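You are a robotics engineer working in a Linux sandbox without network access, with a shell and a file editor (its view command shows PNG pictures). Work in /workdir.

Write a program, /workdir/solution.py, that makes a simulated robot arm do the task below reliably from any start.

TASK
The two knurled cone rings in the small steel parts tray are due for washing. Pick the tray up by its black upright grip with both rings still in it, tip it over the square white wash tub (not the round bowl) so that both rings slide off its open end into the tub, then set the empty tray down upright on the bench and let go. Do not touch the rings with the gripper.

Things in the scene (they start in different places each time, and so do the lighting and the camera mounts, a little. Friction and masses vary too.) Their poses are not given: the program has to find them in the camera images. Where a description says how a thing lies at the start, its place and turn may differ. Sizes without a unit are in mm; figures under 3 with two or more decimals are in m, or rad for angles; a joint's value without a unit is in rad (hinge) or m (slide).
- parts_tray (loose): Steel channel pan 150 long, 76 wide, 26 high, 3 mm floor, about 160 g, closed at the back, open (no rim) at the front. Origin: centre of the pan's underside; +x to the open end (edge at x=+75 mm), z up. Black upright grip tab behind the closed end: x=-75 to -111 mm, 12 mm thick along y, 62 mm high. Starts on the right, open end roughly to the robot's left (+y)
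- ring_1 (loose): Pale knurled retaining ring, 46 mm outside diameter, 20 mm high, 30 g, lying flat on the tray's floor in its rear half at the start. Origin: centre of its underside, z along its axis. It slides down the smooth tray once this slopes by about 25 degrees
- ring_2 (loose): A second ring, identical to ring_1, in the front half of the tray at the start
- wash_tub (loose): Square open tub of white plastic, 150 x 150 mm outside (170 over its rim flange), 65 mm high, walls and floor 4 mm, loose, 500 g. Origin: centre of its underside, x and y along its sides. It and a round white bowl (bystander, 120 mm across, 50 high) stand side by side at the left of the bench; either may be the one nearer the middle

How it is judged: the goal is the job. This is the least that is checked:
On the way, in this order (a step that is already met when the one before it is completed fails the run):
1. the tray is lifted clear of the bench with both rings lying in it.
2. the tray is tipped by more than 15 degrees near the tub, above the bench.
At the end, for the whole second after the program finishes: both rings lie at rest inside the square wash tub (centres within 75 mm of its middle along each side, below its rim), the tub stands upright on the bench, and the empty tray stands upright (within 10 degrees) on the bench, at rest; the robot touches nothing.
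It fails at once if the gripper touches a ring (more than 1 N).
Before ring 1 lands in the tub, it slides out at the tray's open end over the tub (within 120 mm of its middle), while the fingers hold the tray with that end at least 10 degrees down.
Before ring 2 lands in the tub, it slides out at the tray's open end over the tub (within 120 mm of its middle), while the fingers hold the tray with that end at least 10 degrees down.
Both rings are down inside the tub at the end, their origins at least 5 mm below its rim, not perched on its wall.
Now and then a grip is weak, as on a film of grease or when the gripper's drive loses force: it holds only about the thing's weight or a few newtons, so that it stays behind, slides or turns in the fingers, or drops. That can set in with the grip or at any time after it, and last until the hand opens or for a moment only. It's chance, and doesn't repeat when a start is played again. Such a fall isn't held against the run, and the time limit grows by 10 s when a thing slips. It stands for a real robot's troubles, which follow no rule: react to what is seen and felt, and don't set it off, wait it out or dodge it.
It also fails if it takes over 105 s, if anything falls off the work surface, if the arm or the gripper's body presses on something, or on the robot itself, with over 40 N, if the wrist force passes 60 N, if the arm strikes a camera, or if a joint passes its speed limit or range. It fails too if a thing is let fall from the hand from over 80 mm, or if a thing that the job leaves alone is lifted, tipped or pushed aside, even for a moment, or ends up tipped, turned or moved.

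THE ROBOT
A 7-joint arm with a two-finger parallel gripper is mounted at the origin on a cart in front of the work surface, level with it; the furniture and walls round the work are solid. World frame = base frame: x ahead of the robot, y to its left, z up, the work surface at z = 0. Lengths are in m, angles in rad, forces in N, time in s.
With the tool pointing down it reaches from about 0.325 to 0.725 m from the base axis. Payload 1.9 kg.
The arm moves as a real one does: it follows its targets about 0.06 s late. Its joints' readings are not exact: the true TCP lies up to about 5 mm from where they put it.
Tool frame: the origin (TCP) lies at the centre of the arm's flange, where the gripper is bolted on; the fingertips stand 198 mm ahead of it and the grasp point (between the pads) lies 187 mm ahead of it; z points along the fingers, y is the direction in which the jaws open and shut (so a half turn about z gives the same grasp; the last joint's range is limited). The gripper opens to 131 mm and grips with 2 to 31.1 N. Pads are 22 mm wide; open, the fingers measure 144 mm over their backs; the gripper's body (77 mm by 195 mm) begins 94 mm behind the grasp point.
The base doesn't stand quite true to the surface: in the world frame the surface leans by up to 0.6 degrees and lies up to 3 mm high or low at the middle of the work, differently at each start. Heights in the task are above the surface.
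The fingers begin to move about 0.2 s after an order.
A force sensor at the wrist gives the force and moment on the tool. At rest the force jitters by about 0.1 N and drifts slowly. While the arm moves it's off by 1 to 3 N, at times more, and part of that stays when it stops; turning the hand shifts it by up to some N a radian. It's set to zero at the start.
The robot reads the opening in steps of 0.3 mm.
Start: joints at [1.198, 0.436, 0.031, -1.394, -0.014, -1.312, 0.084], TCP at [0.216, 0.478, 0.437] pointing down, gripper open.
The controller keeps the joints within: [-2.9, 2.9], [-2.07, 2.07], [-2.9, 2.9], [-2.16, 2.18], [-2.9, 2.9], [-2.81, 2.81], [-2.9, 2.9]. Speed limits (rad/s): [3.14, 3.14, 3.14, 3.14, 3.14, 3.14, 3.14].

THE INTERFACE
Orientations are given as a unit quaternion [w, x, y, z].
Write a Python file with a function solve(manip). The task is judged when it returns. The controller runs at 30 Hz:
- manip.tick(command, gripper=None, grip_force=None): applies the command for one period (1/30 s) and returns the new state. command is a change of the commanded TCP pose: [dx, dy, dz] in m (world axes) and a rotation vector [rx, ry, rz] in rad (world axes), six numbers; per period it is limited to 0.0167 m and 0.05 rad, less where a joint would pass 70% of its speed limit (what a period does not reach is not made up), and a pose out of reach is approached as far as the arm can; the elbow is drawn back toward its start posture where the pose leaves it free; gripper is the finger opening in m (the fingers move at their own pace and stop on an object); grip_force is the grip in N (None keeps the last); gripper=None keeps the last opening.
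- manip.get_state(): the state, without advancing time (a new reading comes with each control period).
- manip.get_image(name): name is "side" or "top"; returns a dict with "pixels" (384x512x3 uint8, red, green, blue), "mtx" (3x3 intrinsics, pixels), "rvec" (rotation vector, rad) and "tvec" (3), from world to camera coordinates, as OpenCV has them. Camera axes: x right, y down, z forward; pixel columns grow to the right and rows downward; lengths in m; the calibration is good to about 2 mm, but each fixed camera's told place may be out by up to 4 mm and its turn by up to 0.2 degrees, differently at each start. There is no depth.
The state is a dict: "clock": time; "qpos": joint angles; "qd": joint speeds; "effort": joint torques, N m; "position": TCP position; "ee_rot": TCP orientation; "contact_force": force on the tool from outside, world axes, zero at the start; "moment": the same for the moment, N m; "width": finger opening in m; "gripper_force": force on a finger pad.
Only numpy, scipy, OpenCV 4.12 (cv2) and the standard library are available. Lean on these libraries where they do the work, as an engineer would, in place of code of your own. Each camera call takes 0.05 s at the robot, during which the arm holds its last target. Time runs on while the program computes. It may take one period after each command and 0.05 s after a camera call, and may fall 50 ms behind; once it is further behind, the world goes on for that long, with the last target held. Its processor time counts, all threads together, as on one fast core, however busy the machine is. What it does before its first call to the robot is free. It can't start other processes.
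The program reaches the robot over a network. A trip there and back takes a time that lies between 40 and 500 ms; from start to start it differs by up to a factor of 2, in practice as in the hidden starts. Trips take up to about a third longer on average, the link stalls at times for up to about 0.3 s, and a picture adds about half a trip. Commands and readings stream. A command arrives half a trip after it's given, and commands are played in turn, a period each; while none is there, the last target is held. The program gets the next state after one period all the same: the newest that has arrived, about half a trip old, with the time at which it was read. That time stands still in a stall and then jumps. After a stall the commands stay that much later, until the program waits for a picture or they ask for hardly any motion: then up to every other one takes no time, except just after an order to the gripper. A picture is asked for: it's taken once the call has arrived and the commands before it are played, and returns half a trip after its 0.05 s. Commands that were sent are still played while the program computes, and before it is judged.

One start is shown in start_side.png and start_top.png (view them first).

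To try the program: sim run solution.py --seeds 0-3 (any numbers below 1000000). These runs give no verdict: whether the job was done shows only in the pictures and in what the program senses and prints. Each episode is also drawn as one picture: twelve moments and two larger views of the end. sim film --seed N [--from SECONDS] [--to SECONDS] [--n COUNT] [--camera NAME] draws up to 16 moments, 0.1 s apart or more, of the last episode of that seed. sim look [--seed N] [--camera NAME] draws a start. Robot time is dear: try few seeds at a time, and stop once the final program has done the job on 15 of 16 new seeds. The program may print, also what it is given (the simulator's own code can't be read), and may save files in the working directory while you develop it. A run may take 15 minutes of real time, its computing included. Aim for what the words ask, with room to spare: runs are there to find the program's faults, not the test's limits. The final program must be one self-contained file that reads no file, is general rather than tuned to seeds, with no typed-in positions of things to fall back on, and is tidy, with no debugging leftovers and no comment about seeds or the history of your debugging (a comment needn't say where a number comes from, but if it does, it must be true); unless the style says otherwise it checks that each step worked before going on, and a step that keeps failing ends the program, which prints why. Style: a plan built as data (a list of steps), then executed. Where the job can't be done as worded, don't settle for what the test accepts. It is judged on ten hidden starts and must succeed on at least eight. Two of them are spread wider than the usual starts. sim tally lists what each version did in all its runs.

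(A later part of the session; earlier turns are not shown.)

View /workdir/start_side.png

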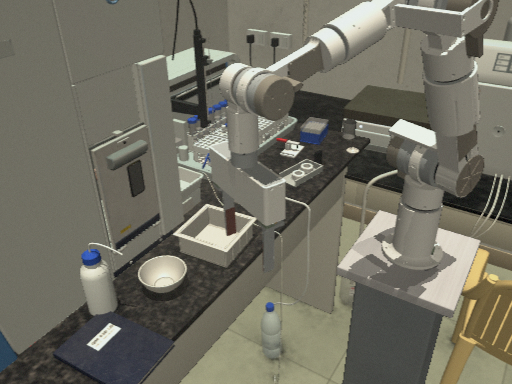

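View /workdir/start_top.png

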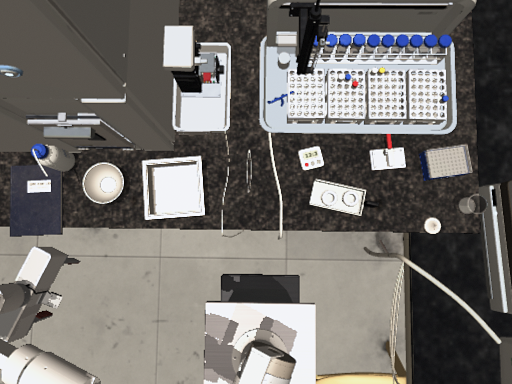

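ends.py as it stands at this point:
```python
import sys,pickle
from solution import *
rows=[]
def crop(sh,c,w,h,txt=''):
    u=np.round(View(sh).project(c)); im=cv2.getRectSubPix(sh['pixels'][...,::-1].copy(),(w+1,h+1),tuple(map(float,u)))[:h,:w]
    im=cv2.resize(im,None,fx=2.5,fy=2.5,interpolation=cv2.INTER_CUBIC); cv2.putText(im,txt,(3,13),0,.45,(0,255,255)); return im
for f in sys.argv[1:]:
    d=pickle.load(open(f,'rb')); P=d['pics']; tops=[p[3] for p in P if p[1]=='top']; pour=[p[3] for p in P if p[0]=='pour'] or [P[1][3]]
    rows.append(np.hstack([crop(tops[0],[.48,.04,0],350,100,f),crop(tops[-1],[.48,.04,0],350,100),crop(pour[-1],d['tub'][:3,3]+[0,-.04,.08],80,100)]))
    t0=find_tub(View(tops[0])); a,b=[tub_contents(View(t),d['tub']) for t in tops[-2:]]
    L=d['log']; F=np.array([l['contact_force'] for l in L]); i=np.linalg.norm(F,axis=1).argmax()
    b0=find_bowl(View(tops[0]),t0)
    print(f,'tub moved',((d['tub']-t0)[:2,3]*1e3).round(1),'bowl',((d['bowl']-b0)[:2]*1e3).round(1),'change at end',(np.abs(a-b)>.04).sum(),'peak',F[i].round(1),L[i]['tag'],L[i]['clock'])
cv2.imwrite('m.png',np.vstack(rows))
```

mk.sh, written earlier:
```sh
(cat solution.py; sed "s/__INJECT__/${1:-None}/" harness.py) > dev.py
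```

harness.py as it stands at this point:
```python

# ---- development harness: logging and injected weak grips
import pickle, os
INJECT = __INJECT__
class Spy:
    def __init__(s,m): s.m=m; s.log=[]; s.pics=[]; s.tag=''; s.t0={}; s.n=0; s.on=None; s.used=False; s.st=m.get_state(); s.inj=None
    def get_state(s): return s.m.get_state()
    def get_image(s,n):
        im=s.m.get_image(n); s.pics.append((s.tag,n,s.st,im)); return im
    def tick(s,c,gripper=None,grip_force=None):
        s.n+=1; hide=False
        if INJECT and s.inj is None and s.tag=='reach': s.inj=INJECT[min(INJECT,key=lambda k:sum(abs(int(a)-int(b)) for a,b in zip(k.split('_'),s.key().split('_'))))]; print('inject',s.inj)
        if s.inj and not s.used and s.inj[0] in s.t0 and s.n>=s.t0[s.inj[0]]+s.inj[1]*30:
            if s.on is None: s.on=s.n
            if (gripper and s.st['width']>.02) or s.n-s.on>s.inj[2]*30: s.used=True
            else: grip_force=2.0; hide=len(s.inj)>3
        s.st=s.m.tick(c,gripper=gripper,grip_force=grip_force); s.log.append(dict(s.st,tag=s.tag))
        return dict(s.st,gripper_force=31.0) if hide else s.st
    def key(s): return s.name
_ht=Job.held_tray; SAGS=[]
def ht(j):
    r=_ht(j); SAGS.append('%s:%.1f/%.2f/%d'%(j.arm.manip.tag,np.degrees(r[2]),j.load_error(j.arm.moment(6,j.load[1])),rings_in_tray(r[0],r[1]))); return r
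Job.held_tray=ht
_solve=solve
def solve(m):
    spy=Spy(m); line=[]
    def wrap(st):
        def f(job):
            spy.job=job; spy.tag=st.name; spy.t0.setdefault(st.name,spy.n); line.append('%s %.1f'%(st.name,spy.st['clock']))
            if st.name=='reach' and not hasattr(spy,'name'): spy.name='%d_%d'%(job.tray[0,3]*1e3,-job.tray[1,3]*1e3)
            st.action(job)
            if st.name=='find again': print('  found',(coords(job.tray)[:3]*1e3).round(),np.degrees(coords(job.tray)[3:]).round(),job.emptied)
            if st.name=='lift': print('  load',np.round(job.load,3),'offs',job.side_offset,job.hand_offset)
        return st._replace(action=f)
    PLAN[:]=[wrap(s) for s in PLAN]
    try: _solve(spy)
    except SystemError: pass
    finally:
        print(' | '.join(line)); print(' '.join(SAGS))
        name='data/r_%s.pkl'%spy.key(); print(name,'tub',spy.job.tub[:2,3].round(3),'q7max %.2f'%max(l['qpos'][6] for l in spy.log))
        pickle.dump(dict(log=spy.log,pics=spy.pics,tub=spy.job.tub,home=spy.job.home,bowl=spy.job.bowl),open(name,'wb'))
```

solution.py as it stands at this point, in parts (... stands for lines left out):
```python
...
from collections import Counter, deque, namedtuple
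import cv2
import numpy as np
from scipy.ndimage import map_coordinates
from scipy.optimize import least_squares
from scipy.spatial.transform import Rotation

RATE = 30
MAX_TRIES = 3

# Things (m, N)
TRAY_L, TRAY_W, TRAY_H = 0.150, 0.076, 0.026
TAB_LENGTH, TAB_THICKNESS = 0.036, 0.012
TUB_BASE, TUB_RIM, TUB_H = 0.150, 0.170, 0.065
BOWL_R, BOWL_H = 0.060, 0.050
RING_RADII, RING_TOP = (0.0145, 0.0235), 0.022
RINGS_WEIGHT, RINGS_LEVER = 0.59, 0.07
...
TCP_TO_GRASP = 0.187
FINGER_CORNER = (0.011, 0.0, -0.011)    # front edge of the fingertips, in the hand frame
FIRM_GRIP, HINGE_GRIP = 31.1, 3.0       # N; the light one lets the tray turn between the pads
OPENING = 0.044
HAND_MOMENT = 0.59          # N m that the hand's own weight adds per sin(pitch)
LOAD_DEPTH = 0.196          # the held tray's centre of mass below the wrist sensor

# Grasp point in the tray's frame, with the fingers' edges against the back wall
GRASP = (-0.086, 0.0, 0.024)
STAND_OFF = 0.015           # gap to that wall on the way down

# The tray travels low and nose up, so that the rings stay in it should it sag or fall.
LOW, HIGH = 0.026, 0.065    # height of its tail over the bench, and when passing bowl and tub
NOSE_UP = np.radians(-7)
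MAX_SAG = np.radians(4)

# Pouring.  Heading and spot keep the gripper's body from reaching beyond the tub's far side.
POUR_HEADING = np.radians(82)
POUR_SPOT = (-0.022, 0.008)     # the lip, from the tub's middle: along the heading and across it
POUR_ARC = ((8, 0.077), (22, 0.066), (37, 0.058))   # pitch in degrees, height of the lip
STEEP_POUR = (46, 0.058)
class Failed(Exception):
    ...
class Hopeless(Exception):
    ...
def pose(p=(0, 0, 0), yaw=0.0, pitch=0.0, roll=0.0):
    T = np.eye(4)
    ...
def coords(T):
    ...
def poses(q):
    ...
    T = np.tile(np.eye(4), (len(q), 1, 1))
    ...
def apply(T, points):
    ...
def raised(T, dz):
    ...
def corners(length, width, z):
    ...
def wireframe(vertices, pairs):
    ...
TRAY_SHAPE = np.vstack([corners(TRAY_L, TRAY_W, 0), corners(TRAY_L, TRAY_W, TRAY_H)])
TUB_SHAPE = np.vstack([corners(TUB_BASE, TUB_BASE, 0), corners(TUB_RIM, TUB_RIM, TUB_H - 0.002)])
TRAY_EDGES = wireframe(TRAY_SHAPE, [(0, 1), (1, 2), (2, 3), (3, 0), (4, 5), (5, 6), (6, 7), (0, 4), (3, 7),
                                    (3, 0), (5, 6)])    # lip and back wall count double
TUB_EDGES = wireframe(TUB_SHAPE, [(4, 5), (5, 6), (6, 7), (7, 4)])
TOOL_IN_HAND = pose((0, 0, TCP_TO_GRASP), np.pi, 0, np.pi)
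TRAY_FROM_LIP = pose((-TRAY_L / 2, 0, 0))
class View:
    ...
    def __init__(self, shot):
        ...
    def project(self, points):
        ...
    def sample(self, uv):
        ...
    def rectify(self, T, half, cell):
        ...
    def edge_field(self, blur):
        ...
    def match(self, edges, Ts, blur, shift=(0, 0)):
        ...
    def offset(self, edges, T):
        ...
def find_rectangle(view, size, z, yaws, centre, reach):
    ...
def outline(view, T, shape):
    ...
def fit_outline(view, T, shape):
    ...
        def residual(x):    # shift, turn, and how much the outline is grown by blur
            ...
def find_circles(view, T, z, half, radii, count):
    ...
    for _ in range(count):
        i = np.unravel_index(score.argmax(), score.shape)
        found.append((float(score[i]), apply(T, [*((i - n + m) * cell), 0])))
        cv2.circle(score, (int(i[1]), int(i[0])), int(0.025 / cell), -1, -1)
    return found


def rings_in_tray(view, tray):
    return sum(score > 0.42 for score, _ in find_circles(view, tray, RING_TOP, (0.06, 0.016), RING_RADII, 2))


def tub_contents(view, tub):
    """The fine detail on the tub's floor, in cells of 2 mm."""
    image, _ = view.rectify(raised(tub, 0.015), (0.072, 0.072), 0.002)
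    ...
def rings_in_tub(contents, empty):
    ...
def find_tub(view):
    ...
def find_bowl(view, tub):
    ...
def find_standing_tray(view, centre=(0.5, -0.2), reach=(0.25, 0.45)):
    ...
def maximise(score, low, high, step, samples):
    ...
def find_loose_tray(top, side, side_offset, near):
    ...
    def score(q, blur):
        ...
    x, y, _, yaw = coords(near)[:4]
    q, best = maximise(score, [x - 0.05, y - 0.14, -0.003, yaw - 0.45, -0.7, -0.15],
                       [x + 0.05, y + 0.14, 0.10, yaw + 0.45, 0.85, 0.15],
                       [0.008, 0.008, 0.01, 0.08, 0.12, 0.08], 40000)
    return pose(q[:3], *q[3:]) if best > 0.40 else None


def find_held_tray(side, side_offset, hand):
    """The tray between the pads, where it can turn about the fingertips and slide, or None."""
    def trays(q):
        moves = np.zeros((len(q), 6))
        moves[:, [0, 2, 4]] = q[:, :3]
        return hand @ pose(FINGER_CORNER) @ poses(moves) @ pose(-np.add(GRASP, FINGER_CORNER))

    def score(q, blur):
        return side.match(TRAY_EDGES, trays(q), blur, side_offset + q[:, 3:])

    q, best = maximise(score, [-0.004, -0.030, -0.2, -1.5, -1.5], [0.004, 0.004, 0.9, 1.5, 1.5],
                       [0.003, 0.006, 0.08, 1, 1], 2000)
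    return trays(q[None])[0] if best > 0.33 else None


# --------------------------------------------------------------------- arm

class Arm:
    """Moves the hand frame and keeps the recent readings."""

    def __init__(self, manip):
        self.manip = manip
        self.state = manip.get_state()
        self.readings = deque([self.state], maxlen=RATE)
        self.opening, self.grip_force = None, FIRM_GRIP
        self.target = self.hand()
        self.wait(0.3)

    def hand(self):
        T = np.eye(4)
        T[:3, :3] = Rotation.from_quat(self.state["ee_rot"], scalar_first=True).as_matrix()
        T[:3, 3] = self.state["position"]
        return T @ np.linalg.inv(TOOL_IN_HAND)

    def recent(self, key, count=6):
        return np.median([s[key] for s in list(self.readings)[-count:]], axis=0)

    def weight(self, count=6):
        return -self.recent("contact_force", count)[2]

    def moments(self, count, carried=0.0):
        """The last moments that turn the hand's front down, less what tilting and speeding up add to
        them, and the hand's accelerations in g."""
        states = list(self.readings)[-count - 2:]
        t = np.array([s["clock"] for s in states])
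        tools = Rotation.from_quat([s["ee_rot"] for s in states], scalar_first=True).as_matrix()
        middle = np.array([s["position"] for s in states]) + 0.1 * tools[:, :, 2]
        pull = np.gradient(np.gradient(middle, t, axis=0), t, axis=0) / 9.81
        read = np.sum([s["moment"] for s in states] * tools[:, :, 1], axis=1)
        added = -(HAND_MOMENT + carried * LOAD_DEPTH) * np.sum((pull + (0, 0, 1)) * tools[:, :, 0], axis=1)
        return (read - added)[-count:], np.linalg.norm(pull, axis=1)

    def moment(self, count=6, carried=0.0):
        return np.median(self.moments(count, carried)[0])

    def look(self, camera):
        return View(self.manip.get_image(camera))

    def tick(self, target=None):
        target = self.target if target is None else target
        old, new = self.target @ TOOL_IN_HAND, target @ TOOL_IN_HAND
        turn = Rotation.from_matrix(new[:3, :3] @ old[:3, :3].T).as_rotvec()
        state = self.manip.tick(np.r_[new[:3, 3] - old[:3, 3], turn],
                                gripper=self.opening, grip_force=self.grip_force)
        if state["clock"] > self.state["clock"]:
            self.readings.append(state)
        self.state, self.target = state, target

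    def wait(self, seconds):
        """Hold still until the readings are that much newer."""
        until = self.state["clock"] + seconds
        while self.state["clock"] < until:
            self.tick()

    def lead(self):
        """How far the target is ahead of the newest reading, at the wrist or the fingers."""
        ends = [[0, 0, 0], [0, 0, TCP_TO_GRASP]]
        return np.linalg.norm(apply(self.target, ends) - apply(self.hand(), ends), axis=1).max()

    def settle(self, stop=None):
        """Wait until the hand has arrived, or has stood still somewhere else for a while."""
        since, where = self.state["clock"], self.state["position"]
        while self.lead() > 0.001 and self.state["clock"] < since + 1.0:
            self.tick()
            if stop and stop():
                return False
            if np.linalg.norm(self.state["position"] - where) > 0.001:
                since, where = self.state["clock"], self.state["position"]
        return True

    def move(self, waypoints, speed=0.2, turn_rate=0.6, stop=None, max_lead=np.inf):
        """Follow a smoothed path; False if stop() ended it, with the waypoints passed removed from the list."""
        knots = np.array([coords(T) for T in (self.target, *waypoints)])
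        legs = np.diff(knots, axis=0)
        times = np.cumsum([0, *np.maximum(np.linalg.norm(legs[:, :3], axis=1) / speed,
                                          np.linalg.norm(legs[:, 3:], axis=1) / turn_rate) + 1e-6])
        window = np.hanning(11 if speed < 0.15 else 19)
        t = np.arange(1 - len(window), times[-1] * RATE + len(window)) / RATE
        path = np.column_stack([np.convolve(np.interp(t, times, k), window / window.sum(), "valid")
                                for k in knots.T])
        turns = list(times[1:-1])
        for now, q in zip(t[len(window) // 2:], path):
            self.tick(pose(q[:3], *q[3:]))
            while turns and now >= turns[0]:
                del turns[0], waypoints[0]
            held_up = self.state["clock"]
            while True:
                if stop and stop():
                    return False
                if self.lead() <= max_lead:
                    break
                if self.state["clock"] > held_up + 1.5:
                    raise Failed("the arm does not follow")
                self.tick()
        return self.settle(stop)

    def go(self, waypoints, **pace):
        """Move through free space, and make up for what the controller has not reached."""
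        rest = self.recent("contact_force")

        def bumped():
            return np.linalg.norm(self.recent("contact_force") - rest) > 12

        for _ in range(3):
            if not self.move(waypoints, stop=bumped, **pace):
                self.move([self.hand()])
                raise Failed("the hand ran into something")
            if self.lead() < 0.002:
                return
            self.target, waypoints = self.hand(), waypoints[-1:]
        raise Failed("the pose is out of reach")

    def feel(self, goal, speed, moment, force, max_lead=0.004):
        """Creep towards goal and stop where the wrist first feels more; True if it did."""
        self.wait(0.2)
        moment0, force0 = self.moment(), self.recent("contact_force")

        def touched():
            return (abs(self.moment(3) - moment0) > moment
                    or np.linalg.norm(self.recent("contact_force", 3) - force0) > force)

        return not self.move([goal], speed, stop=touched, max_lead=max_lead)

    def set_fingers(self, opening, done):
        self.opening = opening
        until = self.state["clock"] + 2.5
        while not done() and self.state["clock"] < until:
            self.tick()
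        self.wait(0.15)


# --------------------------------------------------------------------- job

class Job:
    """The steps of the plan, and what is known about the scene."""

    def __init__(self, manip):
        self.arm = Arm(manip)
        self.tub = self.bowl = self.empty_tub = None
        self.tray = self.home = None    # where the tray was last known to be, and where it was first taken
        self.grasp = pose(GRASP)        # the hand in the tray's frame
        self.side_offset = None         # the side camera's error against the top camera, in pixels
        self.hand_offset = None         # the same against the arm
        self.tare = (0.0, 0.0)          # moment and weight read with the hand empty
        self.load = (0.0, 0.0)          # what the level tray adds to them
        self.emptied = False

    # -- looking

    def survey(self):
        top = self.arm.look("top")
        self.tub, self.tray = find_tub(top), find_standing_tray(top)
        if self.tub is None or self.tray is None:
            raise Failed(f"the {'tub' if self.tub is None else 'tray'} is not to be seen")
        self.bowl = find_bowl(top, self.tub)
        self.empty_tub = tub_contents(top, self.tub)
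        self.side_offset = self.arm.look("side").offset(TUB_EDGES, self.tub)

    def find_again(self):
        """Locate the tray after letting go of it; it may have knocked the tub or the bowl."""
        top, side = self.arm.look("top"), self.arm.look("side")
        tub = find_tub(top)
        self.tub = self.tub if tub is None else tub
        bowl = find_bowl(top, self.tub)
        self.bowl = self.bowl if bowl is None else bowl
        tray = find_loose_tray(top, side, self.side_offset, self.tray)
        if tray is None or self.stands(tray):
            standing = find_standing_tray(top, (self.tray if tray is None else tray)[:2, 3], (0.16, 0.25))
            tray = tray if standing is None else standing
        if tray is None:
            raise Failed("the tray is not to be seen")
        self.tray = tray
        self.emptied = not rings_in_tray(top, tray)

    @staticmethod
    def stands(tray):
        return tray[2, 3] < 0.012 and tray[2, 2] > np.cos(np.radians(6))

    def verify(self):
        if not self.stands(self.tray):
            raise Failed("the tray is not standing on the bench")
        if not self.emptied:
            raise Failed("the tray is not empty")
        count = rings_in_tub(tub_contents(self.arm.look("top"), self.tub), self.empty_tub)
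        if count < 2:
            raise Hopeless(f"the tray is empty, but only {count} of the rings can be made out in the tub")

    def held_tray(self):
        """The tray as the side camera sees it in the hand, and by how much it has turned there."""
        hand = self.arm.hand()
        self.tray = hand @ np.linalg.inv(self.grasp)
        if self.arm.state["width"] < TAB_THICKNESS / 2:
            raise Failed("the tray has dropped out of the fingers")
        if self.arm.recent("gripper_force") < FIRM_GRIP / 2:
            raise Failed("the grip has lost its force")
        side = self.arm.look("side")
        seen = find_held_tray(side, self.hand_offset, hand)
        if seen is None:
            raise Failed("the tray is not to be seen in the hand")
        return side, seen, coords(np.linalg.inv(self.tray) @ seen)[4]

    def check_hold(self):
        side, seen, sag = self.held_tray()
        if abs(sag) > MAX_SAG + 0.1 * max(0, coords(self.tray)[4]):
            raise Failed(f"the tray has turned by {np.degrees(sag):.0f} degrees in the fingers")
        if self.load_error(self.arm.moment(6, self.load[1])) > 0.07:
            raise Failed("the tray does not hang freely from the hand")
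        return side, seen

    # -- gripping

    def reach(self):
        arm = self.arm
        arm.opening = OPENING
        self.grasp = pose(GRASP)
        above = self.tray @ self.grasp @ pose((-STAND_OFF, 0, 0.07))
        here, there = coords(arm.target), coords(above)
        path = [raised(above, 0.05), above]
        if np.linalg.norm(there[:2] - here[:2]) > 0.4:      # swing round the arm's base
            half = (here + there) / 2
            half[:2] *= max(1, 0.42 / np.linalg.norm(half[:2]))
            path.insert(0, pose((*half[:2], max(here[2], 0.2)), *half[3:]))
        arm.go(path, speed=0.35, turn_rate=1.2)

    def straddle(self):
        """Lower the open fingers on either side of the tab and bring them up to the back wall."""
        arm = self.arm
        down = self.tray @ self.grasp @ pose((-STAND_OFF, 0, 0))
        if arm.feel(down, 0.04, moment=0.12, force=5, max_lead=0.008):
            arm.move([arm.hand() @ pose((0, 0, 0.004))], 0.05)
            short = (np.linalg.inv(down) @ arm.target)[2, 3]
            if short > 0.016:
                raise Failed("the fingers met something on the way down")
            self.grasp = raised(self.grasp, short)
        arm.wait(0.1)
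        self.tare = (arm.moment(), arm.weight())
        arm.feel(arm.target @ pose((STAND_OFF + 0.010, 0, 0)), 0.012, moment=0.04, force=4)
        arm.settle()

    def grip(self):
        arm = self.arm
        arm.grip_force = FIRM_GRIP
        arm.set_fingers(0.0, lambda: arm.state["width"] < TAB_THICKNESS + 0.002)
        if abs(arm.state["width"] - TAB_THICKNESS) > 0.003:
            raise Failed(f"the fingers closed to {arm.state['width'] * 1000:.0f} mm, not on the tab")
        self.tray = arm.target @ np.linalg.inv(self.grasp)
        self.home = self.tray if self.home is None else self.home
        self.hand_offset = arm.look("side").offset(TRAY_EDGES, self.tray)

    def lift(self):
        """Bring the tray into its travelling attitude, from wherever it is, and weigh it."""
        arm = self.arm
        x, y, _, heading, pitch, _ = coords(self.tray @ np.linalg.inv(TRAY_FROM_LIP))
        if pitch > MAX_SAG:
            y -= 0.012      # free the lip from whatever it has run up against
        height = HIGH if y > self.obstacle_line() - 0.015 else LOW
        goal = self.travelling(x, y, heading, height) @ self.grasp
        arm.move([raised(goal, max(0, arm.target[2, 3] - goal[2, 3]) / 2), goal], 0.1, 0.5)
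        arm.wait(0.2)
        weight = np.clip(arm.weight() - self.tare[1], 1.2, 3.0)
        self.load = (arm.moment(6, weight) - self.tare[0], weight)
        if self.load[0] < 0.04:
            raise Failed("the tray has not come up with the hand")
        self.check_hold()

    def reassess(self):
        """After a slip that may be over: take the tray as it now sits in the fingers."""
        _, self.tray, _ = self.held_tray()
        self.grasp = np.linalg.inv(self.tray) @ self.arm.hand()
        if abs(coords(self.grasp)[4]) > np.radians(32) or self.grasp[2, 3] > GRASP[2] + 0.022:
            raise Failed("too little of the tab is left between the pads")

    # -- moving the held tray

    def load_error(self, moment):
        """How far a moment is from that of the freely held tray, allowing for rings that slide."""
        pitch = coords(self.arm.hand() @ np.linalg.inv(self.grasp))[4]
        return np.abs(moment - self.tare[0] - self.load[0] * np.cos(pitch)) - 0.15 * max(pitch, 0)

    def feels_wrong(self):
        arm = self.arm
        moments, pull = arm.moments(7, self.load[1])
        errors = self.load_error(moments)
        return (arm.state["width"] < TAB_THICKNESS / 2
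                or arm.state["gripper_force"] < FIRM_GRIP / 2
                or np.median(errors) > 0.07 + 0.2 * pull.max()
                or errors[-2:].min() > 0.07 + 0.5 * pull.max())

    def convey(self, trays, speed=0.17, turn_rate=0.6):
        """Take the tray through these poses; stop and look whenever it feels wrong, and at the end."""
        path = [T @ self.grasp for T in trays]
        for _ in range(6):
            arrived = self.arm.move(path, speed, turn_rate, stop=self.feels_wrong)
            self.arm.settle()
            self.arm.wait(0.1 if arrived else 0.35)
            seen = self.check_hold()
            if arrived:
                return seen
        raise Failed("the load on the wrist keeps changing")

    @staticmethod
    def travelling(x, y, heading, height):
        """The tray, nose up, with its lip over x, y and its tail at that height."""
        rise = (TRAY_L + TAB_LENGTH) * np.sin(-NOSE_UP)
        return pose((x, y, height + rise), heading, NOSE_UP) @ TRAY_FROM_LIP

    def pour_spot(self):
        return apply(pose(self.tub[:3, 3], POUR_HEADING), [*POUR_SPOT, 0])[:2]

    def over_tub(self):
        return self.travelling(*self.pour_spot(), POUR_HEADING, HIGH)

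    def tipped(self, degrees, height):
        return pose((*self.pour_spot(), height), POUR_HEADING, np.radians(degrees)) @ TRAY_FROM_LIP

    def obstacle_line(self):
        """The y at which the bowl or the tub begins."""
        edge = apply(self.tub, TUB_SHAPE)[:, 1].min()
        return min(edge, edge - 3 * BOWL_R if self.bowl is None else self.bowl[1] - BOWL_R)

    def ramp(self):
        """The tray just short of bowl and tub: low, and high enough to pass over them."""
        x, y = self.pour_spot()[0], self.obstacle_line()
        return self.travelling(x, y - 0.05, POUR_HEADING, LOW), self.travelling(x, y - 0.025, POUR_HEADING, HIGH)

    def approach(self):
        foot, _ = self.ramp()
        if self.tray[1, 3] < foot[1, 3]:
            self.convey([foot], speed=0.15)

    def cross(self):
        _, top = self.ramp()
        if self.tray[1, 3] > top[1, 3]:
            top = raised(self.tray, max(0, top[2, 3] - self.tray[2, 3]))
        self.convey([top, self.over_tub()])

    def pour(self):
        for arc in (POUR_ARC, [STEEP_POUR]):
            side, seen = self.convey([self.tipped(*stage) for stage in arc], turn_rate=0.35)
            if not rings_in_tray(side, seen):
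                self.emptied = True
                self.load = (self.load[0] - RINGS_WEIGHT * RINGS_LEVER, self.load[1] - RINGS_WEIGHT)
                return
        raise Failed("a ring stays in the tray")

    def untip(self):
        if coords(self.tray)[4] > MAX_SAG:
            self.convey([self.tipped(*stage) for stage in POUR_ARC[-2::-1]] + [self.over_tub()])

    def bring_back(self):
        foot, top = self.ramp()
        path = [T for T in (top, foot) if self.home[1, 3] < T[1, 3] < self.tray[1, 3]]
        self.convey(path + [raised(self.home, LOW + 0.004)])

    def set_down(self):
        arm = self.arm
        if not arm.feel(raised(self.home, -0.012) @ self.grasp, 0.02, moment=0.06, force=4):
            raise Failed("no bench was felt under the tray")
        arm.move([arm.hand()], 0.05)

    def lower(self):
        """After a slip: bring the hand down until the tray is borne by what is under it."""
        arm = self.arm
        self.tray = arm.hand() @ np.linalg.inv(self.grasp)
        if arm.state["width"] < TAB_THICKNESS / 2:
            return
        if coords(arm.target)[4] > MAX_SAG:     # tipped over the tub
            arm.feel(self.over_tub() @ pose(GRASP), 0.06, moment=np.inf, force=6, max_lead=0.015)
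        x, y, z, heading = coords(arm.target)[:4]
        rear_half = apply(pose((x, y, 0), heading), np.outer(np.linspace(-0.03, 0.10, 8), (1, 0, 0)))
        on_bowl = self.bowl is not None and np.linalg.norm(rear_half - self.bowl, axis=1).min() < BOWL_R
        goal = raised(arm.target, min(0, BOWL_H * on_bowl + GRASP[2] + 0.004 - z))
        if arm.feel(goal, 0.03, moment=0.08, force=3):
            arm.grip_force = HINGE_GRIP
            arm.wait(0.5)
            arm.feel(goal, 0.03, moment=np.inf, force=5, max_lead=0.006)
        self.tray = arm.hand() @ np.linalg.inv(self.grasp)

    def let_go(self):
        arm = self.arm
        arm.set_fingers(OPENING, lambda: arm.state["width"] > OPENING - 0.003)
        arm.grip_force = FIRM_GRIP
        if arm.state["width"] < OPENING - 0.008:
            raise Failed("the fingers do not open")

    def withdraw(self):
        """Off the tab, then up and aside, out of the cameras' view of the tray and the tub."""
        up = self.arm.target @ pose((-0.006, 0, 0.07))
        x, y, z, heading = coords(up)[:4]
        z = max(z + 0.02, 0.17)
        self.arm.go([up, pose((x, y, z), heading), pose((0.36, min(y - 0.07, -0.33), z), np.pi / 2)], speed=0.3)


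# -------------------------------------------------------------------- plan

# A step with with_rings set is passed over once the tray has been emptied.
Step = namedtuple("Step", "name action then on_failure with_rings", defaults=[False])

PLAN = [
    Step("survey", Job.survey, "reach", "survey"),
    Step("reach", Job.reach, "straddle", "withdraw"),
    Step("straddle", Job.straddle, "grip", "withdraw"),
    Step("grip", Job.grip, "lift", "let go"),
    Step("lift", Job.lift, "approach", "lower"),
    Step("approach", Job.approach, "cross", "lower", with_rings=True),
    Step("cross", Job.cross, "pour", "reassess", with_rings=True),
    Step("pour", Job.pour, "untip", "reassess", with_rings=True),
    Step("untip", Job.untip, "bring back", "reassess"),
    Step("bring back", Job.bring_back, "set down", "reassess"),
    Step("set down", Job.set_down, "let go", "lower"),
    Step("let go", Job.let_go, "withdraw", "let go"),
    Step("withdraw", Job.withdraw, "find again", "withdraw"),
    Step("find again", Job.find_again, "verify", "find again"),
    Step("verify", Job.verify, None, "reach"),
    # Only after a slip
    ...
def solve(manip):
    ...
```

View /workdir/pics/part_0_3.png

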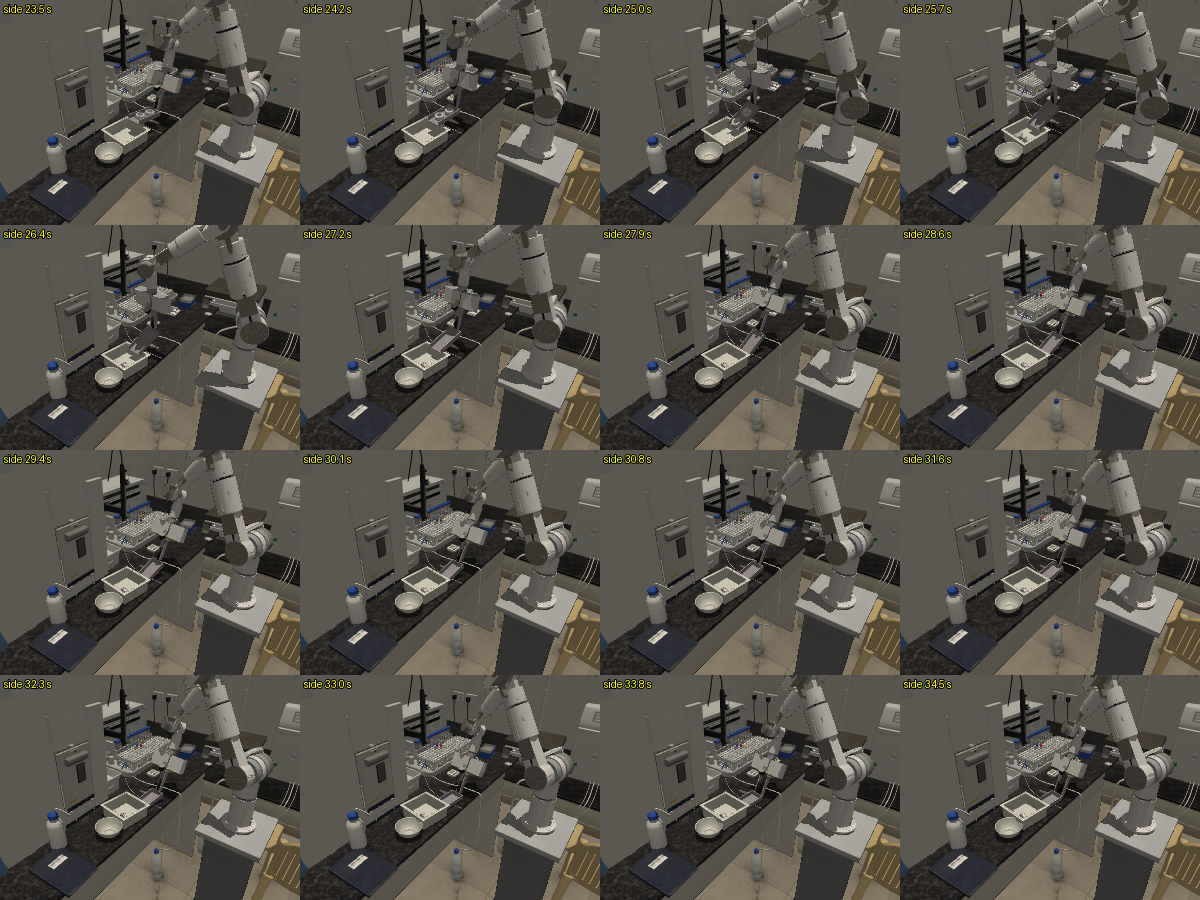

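```bash
cd /workdir; python3 - <<'E'
s=open('solution.py').read()
def rep(a,b):
    global s
    assert s.count(a)==1,a
    s=s.replace(a,b)
def between(a,b,new):
    global s
    i=s.index(a); j=s.index(b,i) if b else len(s); s=s[:i]+new+s[j:]
rep('''def rings_in_tray(view, tray):
    return sum(score > 0.42 for''','''def rings_in_tray(view, tray, threshold=0.42):
    return sum(score > threshold for''')
rep("if not rings_in_tray(side, seen):","if not rings_in_tray(side, seen, 0.52):     # the hand casts ragged shadows here")
rep('''        if pitch > MAX_SAG:
            y -= 0.012      # free''','''        if np.hypot(*(self.tub[:2, 3] - (x, y))) < TUB_BASE / 2:
            x, y = self.pour_spot()
        elif pitch > MAX_SAG:
            y -= 0.012      # free''')
between("        if coords(arm.target)[4] > MAX_SAG:     # tipped","    def let_go",'''        if coords(self.tray)[4] > MAX_SAG and np.hypot(*(self.tub - self.tray)[:2, 3]) < TUB_RIM:
            arm.feel(self.over_tub() @ self.grasp, 0.06, moment=np.inf, force=6, max_lead=0.012)
        seen = find_held_tray(arm.look("side"), self.hand_offset, arm.hand())
        droop = 0.0 if seen is None else max(0.0, coords(seen)[4])
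        x, y, z, heading = coords(arm.target)[:4]
        below = pose((x, y, 0), heading)
        rear_half = apply(below, np.outer(np.linspace(-0.03, 0.10, 8), (1, 0, 0)))
        on_bowl = self.bowl is not None and np.linalg.norm(rear_half - self.bowl, axis=1).min() < BOWL_R
        # A drooping tray reaches further as it levels out, so the hand gives way.
        back = (TRAY_L + TAB_LENGTH) * (1 - np.cos(droop))
        goal = raised(pose(-back * below[:3, 0]) @ arm.target, min(0, BOWL_H * on_bowl + GRASP[2] + 0.006 - z))
        if arm.feel(goal, 0.03, moment=0.08, force=3):
            arm.grip_force = HINGE_GRIP
            arm.wait(0.5)
            if arm.feel(goal, 0.03, moment=np.inf, force=4):
                arm.move([raised(arm.hand(), 0.001)], 0.05)
        self.tray = arm.hand() @ np.linalg.inv(self.grasp)

''')
between("        if tray is None or self.stands(tray):","    def verify",'''        standing = None
        if tray is None or (tray[2, 3] < 0.012 and tray[2, 2] > np.cos(np.radians(8))):
            standing = find_standing_tray(top, (self.tray if tray is None else tray)[:2, 3], (0.16, 0.25))
        if tray is None and standing is None:
            raise Failed("the tray is not to be seen")
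        self.stands = standing is not None
        self.tray = standing if self.stands else tray
        self.emptied = not rings_in_tray(top, self.tray)

''')
rep("if not self.stands(self.tray):","if not self.stands:")
rep("        self.emptied = False\n","        self.stands, self.emptied = True, False\n")
open('solution.py','w').write(s)
h=open('harness.py').read()
h=h.replace("            else: grip_force=2.0;","            elif s.inj[-1]=='drop': gripper=0.0135\n            else: grip_force=2.0;")
open('harness.py','w').write(h)
E
rm data/r_*; sh mk.sh "{'473_176':('bring back',0.5,99,1),'434_210':('pour',1.8,99),'457_305':('approach',1.0,99,1),'491_218':('cross',2.2,0.5,'drop')}"; sim run dev.py --seeds 2-5; python3 ends.py data/r_*
```

View /workdir/m.png

```text
seed 2: ran (67.93 s, 0.96 s of it while the program computed)
  peaks (forces smoothed over 0.04 s; joint_speed as a share of its limit): {'wrist_N': 11.41, 'joint_speed': 0.35}
  printed:
    inject ('bring back', 0.5, 99, 1)
      load [0.141 2.36 ] offs [-0.5  0. ] [-3.  2.]
    28.5 s, untip: the tray has turned by 4 degrees in the fingers
      load [0.083 1.725] offs [-0.5  0. ] [-3.  2.]
    32.5 s, bring back: the tray has turned by 16 degrees in the fingers
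    34.6 s, lift: the tray has not come up with the hand
      found [453. 204.  46.] [82. -1. -1.] True
    41.6 s, verify: the tray is not standing on the bench
      load [0.09  1.675] offs [-0.5  0. ] [-2.5  0.5]
      found [ 478. -173.    0.] [82.  0.  0.] True
    done: both rings are in the tub and the empty tray stands on the bench
    survey 0.3 | reach 0.3 | straddle 6.3 | grip 12.0 | lift 12.8 | approach 14.4 | cross 17.1 | pour 22.0 | untip 25.6 | reassess 28.5 | lift 28.5 | untip 30.2 | bring back 30.2 | reassess 32.5 | lift 32.5 | lower 34.6 | let go 37.5 | withdraw 38.3 | find again 41.6 | verify 41.6 | reach 41.6 | straddle 45.4 | grip 52.0 | lift 52.8 | untip 54.3 | bring back 54.3 | set down 58.0 | let go 62.3 | withdraw 63.1 | find again 65.1 | verify 65.1
    lift:2.5/0.00/2 approach:2.6/0.01/2 cross:2.7/0.00/2 cross:2.7/0.01/2 pour:6.0/-0.06/0 untip:4.4/0.01/0 reassess:4.6/0.01/0 lift:-0.0/0.00/0 bring back:15.6/0.19/0 reassess:15.7/0.19/0 lift:-0.2/0.00/0 bring back:-0.1/0.01/0
    data/r_473_176.pkl tub [0.471 0.42 ] q7max 2.59
seed 3: ran (59.03 s, 0.9 s of it while the program computed)
  peaks (forces smoothed over 0.04 s; joint_speed as a share of its limit): {'wrist_N': 20.23, 'joint_speed': 0.29}
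  printed:
    inject ('pour', 1.8, 99)
      load [0.126 2.146] offs [-0.5 -0.5] [-0.5 -0.5]
    22.6 s, pour: the grip has lost its force
    22.6 s, reassess: the grip has lost its force
      found [441. 150.  51.] [ 82. -29.  -0.] True
    35.6 s, verify: the tray is not standing on the bench
      load [0.1   1.233] offs [-0.5 -0.5] [ 0. -1.]
      found [ 437. -207.    0.] [77.  0.  0.] True
    done: both rings are in the tub and the empty tray stands on the bench
    survey 0.3 | reach 0.3 | straddle 6.2 | grip 11.8 | lift 12.6 | approach 14.1 | cross 17.1 | pour 19.3 | reassess 22.6 | lower 22.6 | let go 32.4 | withdraw 33.1 | find again 35.6 | verify 35.6 | reach 35.6 | straddle 38.6 | grip 44.1 | lift 44.8 | untip 46.8 | bring back 46.8 | set down 50.2 | let go 53.7 | withdraw 54.5 | find again 56.3 | verify 56.3
    lift:-0.6/0.00/2 approach:-2.5/0.00/2 cross:-1.1/0.00/2 lift:-1.7/0.00/0 bring back:-1.4/0.00/0
    data/r_434_210.pkl tub [0.462 0.247] q7max 2.38
seed 4: ran (83.72 s, 1.53 s of it while the program computed)
  peaks (forces smoothed over 0.04 s; joint_speed as a share of its limit): {'wrist_N': 10.13, 'joint_speed': 0.42}
  printed:
    inject ('approach', 1.0, 99, 1)
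      load [0.194 2.242] offs [-0.5 -0.5] [-1.5  0.5]
    18.7 s, approach: the tray has turned by 17 degrees in the fingers
      found [ 447. -171.    0.] [72.  0.  0.] False
    24.5 s, verify: the tray is not empty
      load [0.164 2.268] offs [-0.5 -0.5] [-1.5  0. ]
    37.5 s, approach: the tray has turned by 10 degrees in the fingers
      found [430. 127.   0.] [81.  0.  0.] False
    44.4 s, verify: the tray is not empty
      load [0.177 2.312] offs [-0.5 -0.5] [-1. -1.]
    70.2 s, bring back: the tray has turned by 5 degrees in the fingers
      load [0.126 1.622] offs [-0.5 -0.5] [-1. -1.]
      found [ 458. -296.    0.] [68.  0.  0.] True
    done: both rings are in the tub and the empty tray stands on the bench
    survey 0.3 | reach 0.3 | straddle 7.4 | grip 14.1 | lift 14.9 | approach 16.4 | lower 18.7 | let go 21.9 | withdraw 22.7 | find again 24.5 | verify 24.5 | reach 24.5 | straddle 26.8 | grip 31.9 | lift 32.6 | approach 34.1 | lower 37.5 | let go 41.2 | withdraw 42.0 | find again 44.4 | verify 44.4 | reach 44.4 | straddle 47.7 | grip 53.6 | lift 54.4 | approach 56.1 | cross 56.1 | pour 58.2 | untip 61.7 | bring back 65.6 | reassess 70.2 | lift 70.2 | untip 72.1 | bring back 72.1 | set down 73.7 | let go 78.2 | withdraw 79.0 | find again 80.9 | verify 80.9
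    lift:0.4/0.00/2 approach:17.2/0.25/2 lift:-0.4/0.00/2 approach:10.1/0.01/2 lift:1.8/0.00/2 cross:1.8/0.00/2 pour:4.4/-0.08/0 untip:3.6/0.00/0 untip:2.9/0.01/0 bring back:4.6/0.02/0 reassess:4.5/0.02/0 lift:-0.7/0.00/0 bring back:-0.6/0.00/0
    data/r_457_305.pkl tub [0.455 0.338] q7max 2.55
seed 5: ran (52.75 s, 1.56 s of it while the program computed)
  peaks (forces smoothed over 0.04 s; joint_speed as a share of its limit): {'wrist_N': 15.39, 'joint_speed': 0.32}
  printed:
    inject ('cross', 2.2, 0.5, 'drop')
      load [0.17  2.422] offs [ 0.5 -1.5] [-0.5  1. ]
    22.0 s, cross: the tray has turned by -10 degrees in the fingers
    24.2 s, lift: the tray has not come up with the hand
      found [440. 256.  54.] [ 81. -19.  -2.] False
    28.0 s, verify: the tray is not standing on the bench
    35.5 s, straddle: the fingers met something on the way down
      found [464. 256.  53.] [ 72. -20.  -3.] False
    39.1 s, verify: the tray is not standing on the bench
    46.6 s, straddle: the fingers met something on the way down
      found [459. 259.  54.] [ 70. -20.  -1.] False
    49.8 s, verify: the tray is not standing on the bench
    stopped: 'verify' keeps failing
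    survey 0.3 | reach 0.3 | straddle 6.9 | grip 13.7 | lift 14.5 | approach 16.2 | cross 19.0 | reassess 22.0 | lift 22.0 | lower 24.2 | let go 24.2 | withdraw 25.1 | find again 28.0 | verify 28.0 | reach 28.0 | straddle 31.7 | withdraw 35.5 | find again 39.1 | verify 39.1 | reach 39.1 | straddle 43.1 | withdraw 46.6 | find again 49.8 | verify 49.8
    lift:-2.5/0.00/2 approach:-0.3/0.00/2 cross:-9.8/0.00/2 reassess:-11.5/0.00/0
    data/r_491_218.pkl tub [0.464 0.371] q7max 2.27
seed 2 drawn, picture: /workdir/pics/film_24_2.png
seed 3 drawn, picture: /workdir/pics/film_24_3.png
seed 4 drawn, picture: /workdir/pics/film_24_4.png
seed 5 drawn, picture: /workdir/pics/film_24_5.png
4 run
data/r_434_210.pkl tub moved [0. 0.] bowl [0. 0.] change at end 0 peak [-3.2  4.6 19.5] set down 53.6083
data/r_457_305.pkl tub moved [-0.   0.1] bowl [-0.   0.1] change at end 0 peak [-1.1  2.9  9.8] set down 78.0667
data/r_473_176.pkl tub moved [-0.   0.1] bowl [-0.   0.1] change at end 0 peak [-2.7  1.9 11.3] set down 61.9417
data/r_491_218.pkl tub moved [-0.  -0.4] bowl [6.  5.6] change at end 113 peak [-2.8 -4.7 15.9] straddle 34.7833
```

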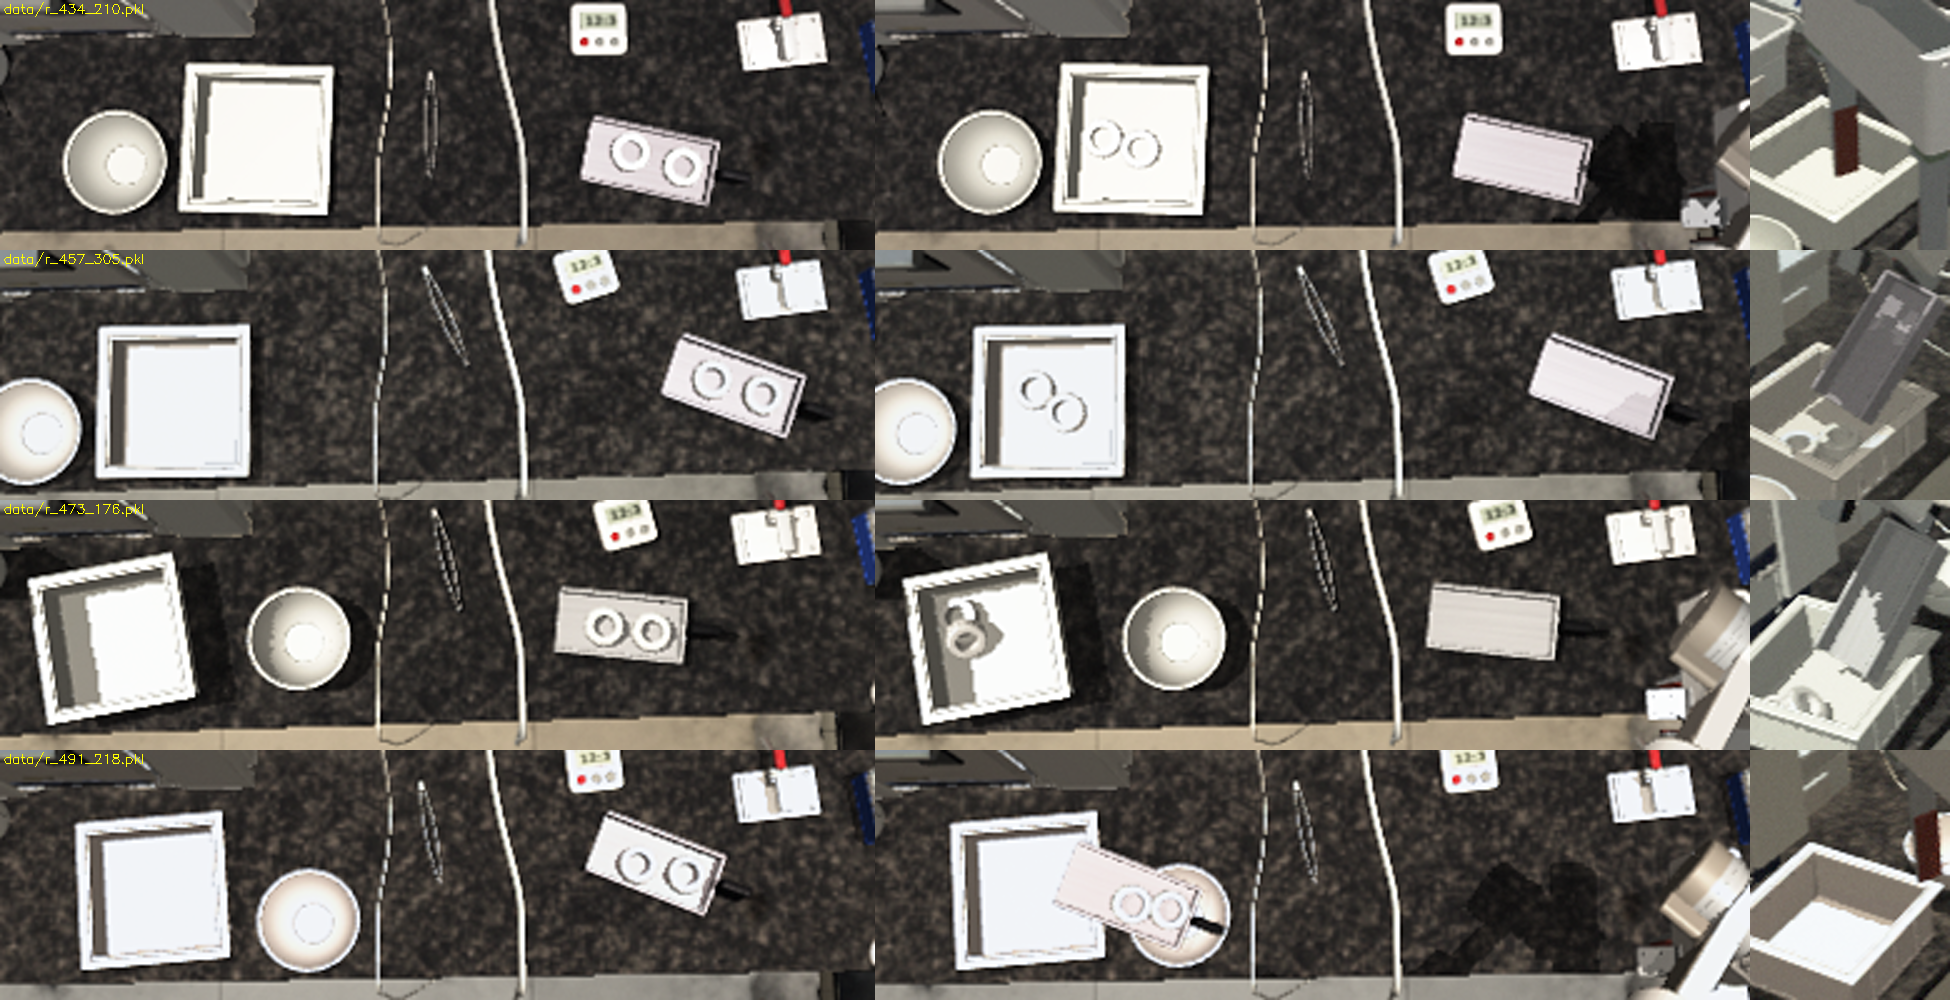

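```bash
cd /workdir; python3 - <<'E'
s=open('solution.py').read()
def rep(a,b):
    global s
    assert s.count(a)==1,a
    s=s.replace(a,b)
def between(a,b,new):
    global s
    i=s.index(a); j=s.index(b,i) if b else len(s); s=s[:i]+new+s[j:]
between("# Grasp point in the tray's frame","# The tray travels",'''# Grasp points in the tray's frame
DEEP_GRASP = (-0.086, 0.0, 0.024)   # the fingers' edges against the back wall
STAND_OFF = 0.015                   # their gap to that wall on the way down
TOP_GRASP = (-0.093, 0.0, 0.045)    # above the wall, for when the foot of the tab can't be reached

''')
rep("MAX_TRIES = 3","MAX_TRIES = 4")
rep("MAX_SAG = np.radians(4)","MAX_SAG = np.radians(5)")
rep("def find_held_tray(side, side_offset, hand):","def find_held_tray(side, side_offset, hand, taken):")
rep('''"""The tray between the pads, where it can turn about the fingertips and slide, or None."""''','''"""The tray, taken at a grasp point, where it may have turned about the fingertips and slid; or None."""''')
rep("np.add(GRASP, FINGER_CORNER)","np.add(taken, FINGER_CORNER)")
rep('''        self.grasp = pose(GRASP)        # the hand in the tray's frame
''','''        self.taken = DEEP_GRASP         # where the fingers close on the tab
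        self.grasp = pose(self.taken)   # the hand in the tray's frame, after any slip
        self.blocked = False            # something stopped the fingers on their last way down
''')
rep("self.hand_offset, hand)","self.hand_offset, hand, self.taken)")
rep("self.hand_offset, arm.hand())","self.hand_offset, arm.hand(), self.taken)")
between("        self.grasp = pose(GRASP)\n","        here, there",'''        tail = apply(self.tray, [-TRAY_L / 2 - TAB_LENGTH / 2, 0, 0])
        in_bowl = self.over_bowl([tail], 0.02) and tail[2] < BOWL_H - 0.01
        self.taken = TOP_GRASP if in_bowl or self.blocked else DEEP_GRASP
        self.grasp = pose(self.taken)
        above = self.tray @ pose((self.taken[0] - self.stand_off(), 0, 0.092))
''')
between("    def straddle(self):","    def grip(self",'''    def stand_off(self):
        return STAND_OFF if self.taken is DEEP_GRASP else 0.0

    def straddle(self):
        """Lower the open fingers on either side of the tab and bring them up to the back wall."""
        arm = self.arm
        down = self.tray @ self.grasp @ pose((-self.stand_off(), 0, 0))
        self.blocked = False
        if arm.feel(down, 0.04, moment=0.12, force=4, max_lead=0.006):
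            arm.move([arm.hand() @ pose((0, 0, 0.004))], 0.05)
            short = (np.linalg.inv(down) @ arm.target)[2, 3]
            self.blocked = short > 0.012
            if self.blocked:
                raise Failed("the fingers met something on the way down")
            self.grasp = raised(self.grasp, short)
        arm.wait(0.1)
        self.tare = (arm.moment(), arm.weight())
        if self.stand_off():
            arm.feel(arm.target @ pose((STAND_OFF + 0.010, 0, 0)), 0.012, moment=0.04, force=4)
            arm.settle()

''')
rep("self.grasp[2, 3] > GRASP[2] + 0.022","self.grasp[2, 3] > TOP_GRASP[2] + 0.005")
rep("        on_bowl = self.bowl is not None and np.linalg.norm(rear_half - self.bowl, axis=1).min() < BOWL_R\n","        support = BOWL_H if self.over_bowl(rear_half) else 0.0\n")
rep("BOWL_H * on_bowl + GRASP[2] + 0.006 - z","support + self.taken[2] + 0.006 - z")
rep('''    def obstacle_line(self):''','''    def over_bowl(self, points, margin=0.0):
        return (self.bowl is not None
                and np.linalg.norm((points - self.bowl)[:, :2], axis=1).min() < BOWL_R + margin)

    def obstacle_line(self):''')
rep("[raised(self.home, LOW + 0.004)])","[raised(self.home, LOW + 0.008), raised(self.home, 0.020)])")
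rep("0.02, moment=0.06, force=4)","0.02, moment=0.06, force=3, max_lead=0.003)")
rep('"cross", "lower", with','"cross", "reassess", with')
open('solution.py','w').write(s)
E
grep -n "[^_]GRASP" solution.py; rm data/r_*; sh mk.sh "{'473_176':('pour',1.5,0.5,'drop'),'491_218':('cross',2.2,0.5,'drop')}"; sim run dev.py --seeds 2,5; python3 ends.py data/r_*
```

View /workdir/m.png

```text
seed 2: ran (63.56 s, 1.24 s of it while the program computed)
  peaks (forces smoothed over 0.04 s; joint_speed as a share of its limit): {'wrist_N': 4.52, 'joint_speed': 0.33}
  printed:
    inject ('pour', 1.5, 0.5, 'drop')
      load [0.147 2.048] offs [-0.5  0. ] [-2.5  2. ]
    24.9 s, pour: the tray does not hang freely from the hand
    28.5 s, lift: the tray has not come up with the hand
      found [454. 339.  63.] [ 83. -11.   1.] True
    36.6 s, verify: the tray is not standing on the bench
      load [0.097 1.918] offs [-0.5  0. ] [-2.   0.5]
      found [ 478. -173.    0.] [82.  0.  0.] True
    done: both rings are in the tub and the empty tray stands on the bench
    survey 0.3 | reach 0.3 | straddle 6.6 | grip 13.1 | lift 13.9 | approach 15.5 | cross 18.1 | pour 21.5 | reassess 24.9 | lift 24.9 | lower 28.5 | let go 32.6 | withdraw 33.5 | find again 36.6 | verify 36.6 | reach 36.6 | straddle 40.5 | grip 47.0 | lift 47.8 | untip 49.3 | bring back 49.3 | set down 53.7 | let go 57.9 | withdraw 58.6 | find again 60.5 | verify 60.5
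    lift:-0.9/0.00/1 approach:0.0/0.01/2 cross:-0.3/0.01/2 pour:-0.7/0.09/0 reassess:-0.8/0.09/0 lift:1.1/0.00/0 bring back:0.7/0.02/0
    data/r_473_176.pkl tub [0.471 0.42 ] q7max 2.55
seed 5: ran (62.4 s, 1.11 s of it while the program computed)
  peaks (forces smoothed over 0.04 s; joint_speed as a share of its limit): {'wrist_N': 3.15, 'joint_speed': 0.28}
  printed:
    inject ('cross', 2.2, 0.5, 'drop')
      load [0.164 2.382] offs [ 0.5 -1.5] [-1.   0.5]
    22.5 s, cross: the tray has turned by -10 degrees in the fingers
    24.7 s, lift: the tray has not come up with the hand
      found [439. 255.  54.] [ 81. -18.  -2.] False
    28.5 s, verify: the tray is not standing on the bench
      load [0.19 2.32] offs [ 0.5 -1.5] [ 0.5 -1.5]
      found [ 492. -217.    0.] [67.  0.  0.] True
    done: both rings are in the tub and the empty tray stands on the bench
    survey 0.3 | reach 0.3 | straddle 6.9 | grip 14.2 | lift 15.0 | approach 16.7 | cross 19.4 | reassess 22.5 | lift 22.5 | lower 24.7 | let go 24.7 | withdraw 25.6 | find again 28.5 | verify 28.5 | reach 28.5 | straddle 32.4 | grip 36.0 | lift 36.9 | approach 39.0 | cross 39.0 | pour 40.3 | untip 44.0 | bring back 46.8 | set down 51.2 | let go 56.0 | withdraw 57.1 | find again 59.2 | verify 59.2
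    lift:-2.7/0.00/2 approach:-0.2/0.01/2 cross:-9.8/0.01/2 reassess:-11.1/0.01/0 lift:0.1/0.00/2 cross:-0.2/0.01/2 pour:2.6/-0.07/0 untip:1.0/0.00/0 bring back:1.8/0.02/0
    data/r_491_218.pkl tub [0.464 0.372] q7max 2.55
seed 2 drawn, picture: /workdir/pics/film_26_2.png
seed 5 drawn, picture: /workdir/pics/film_26_5.png
2 run
data/r_473_176.pkl tub moved [ 0.  -0.2] bowl [-1.5 -3.2] change at end 0 peak [-0.5 -1.3  4.6] lift 27.8333
data/r_491_218.pkl tub moved [-0.1  0.3] bowl [-0.1  0.3] change at end 0 peak [ 0.2 -2.2 -3. ] cross 20.7083
```

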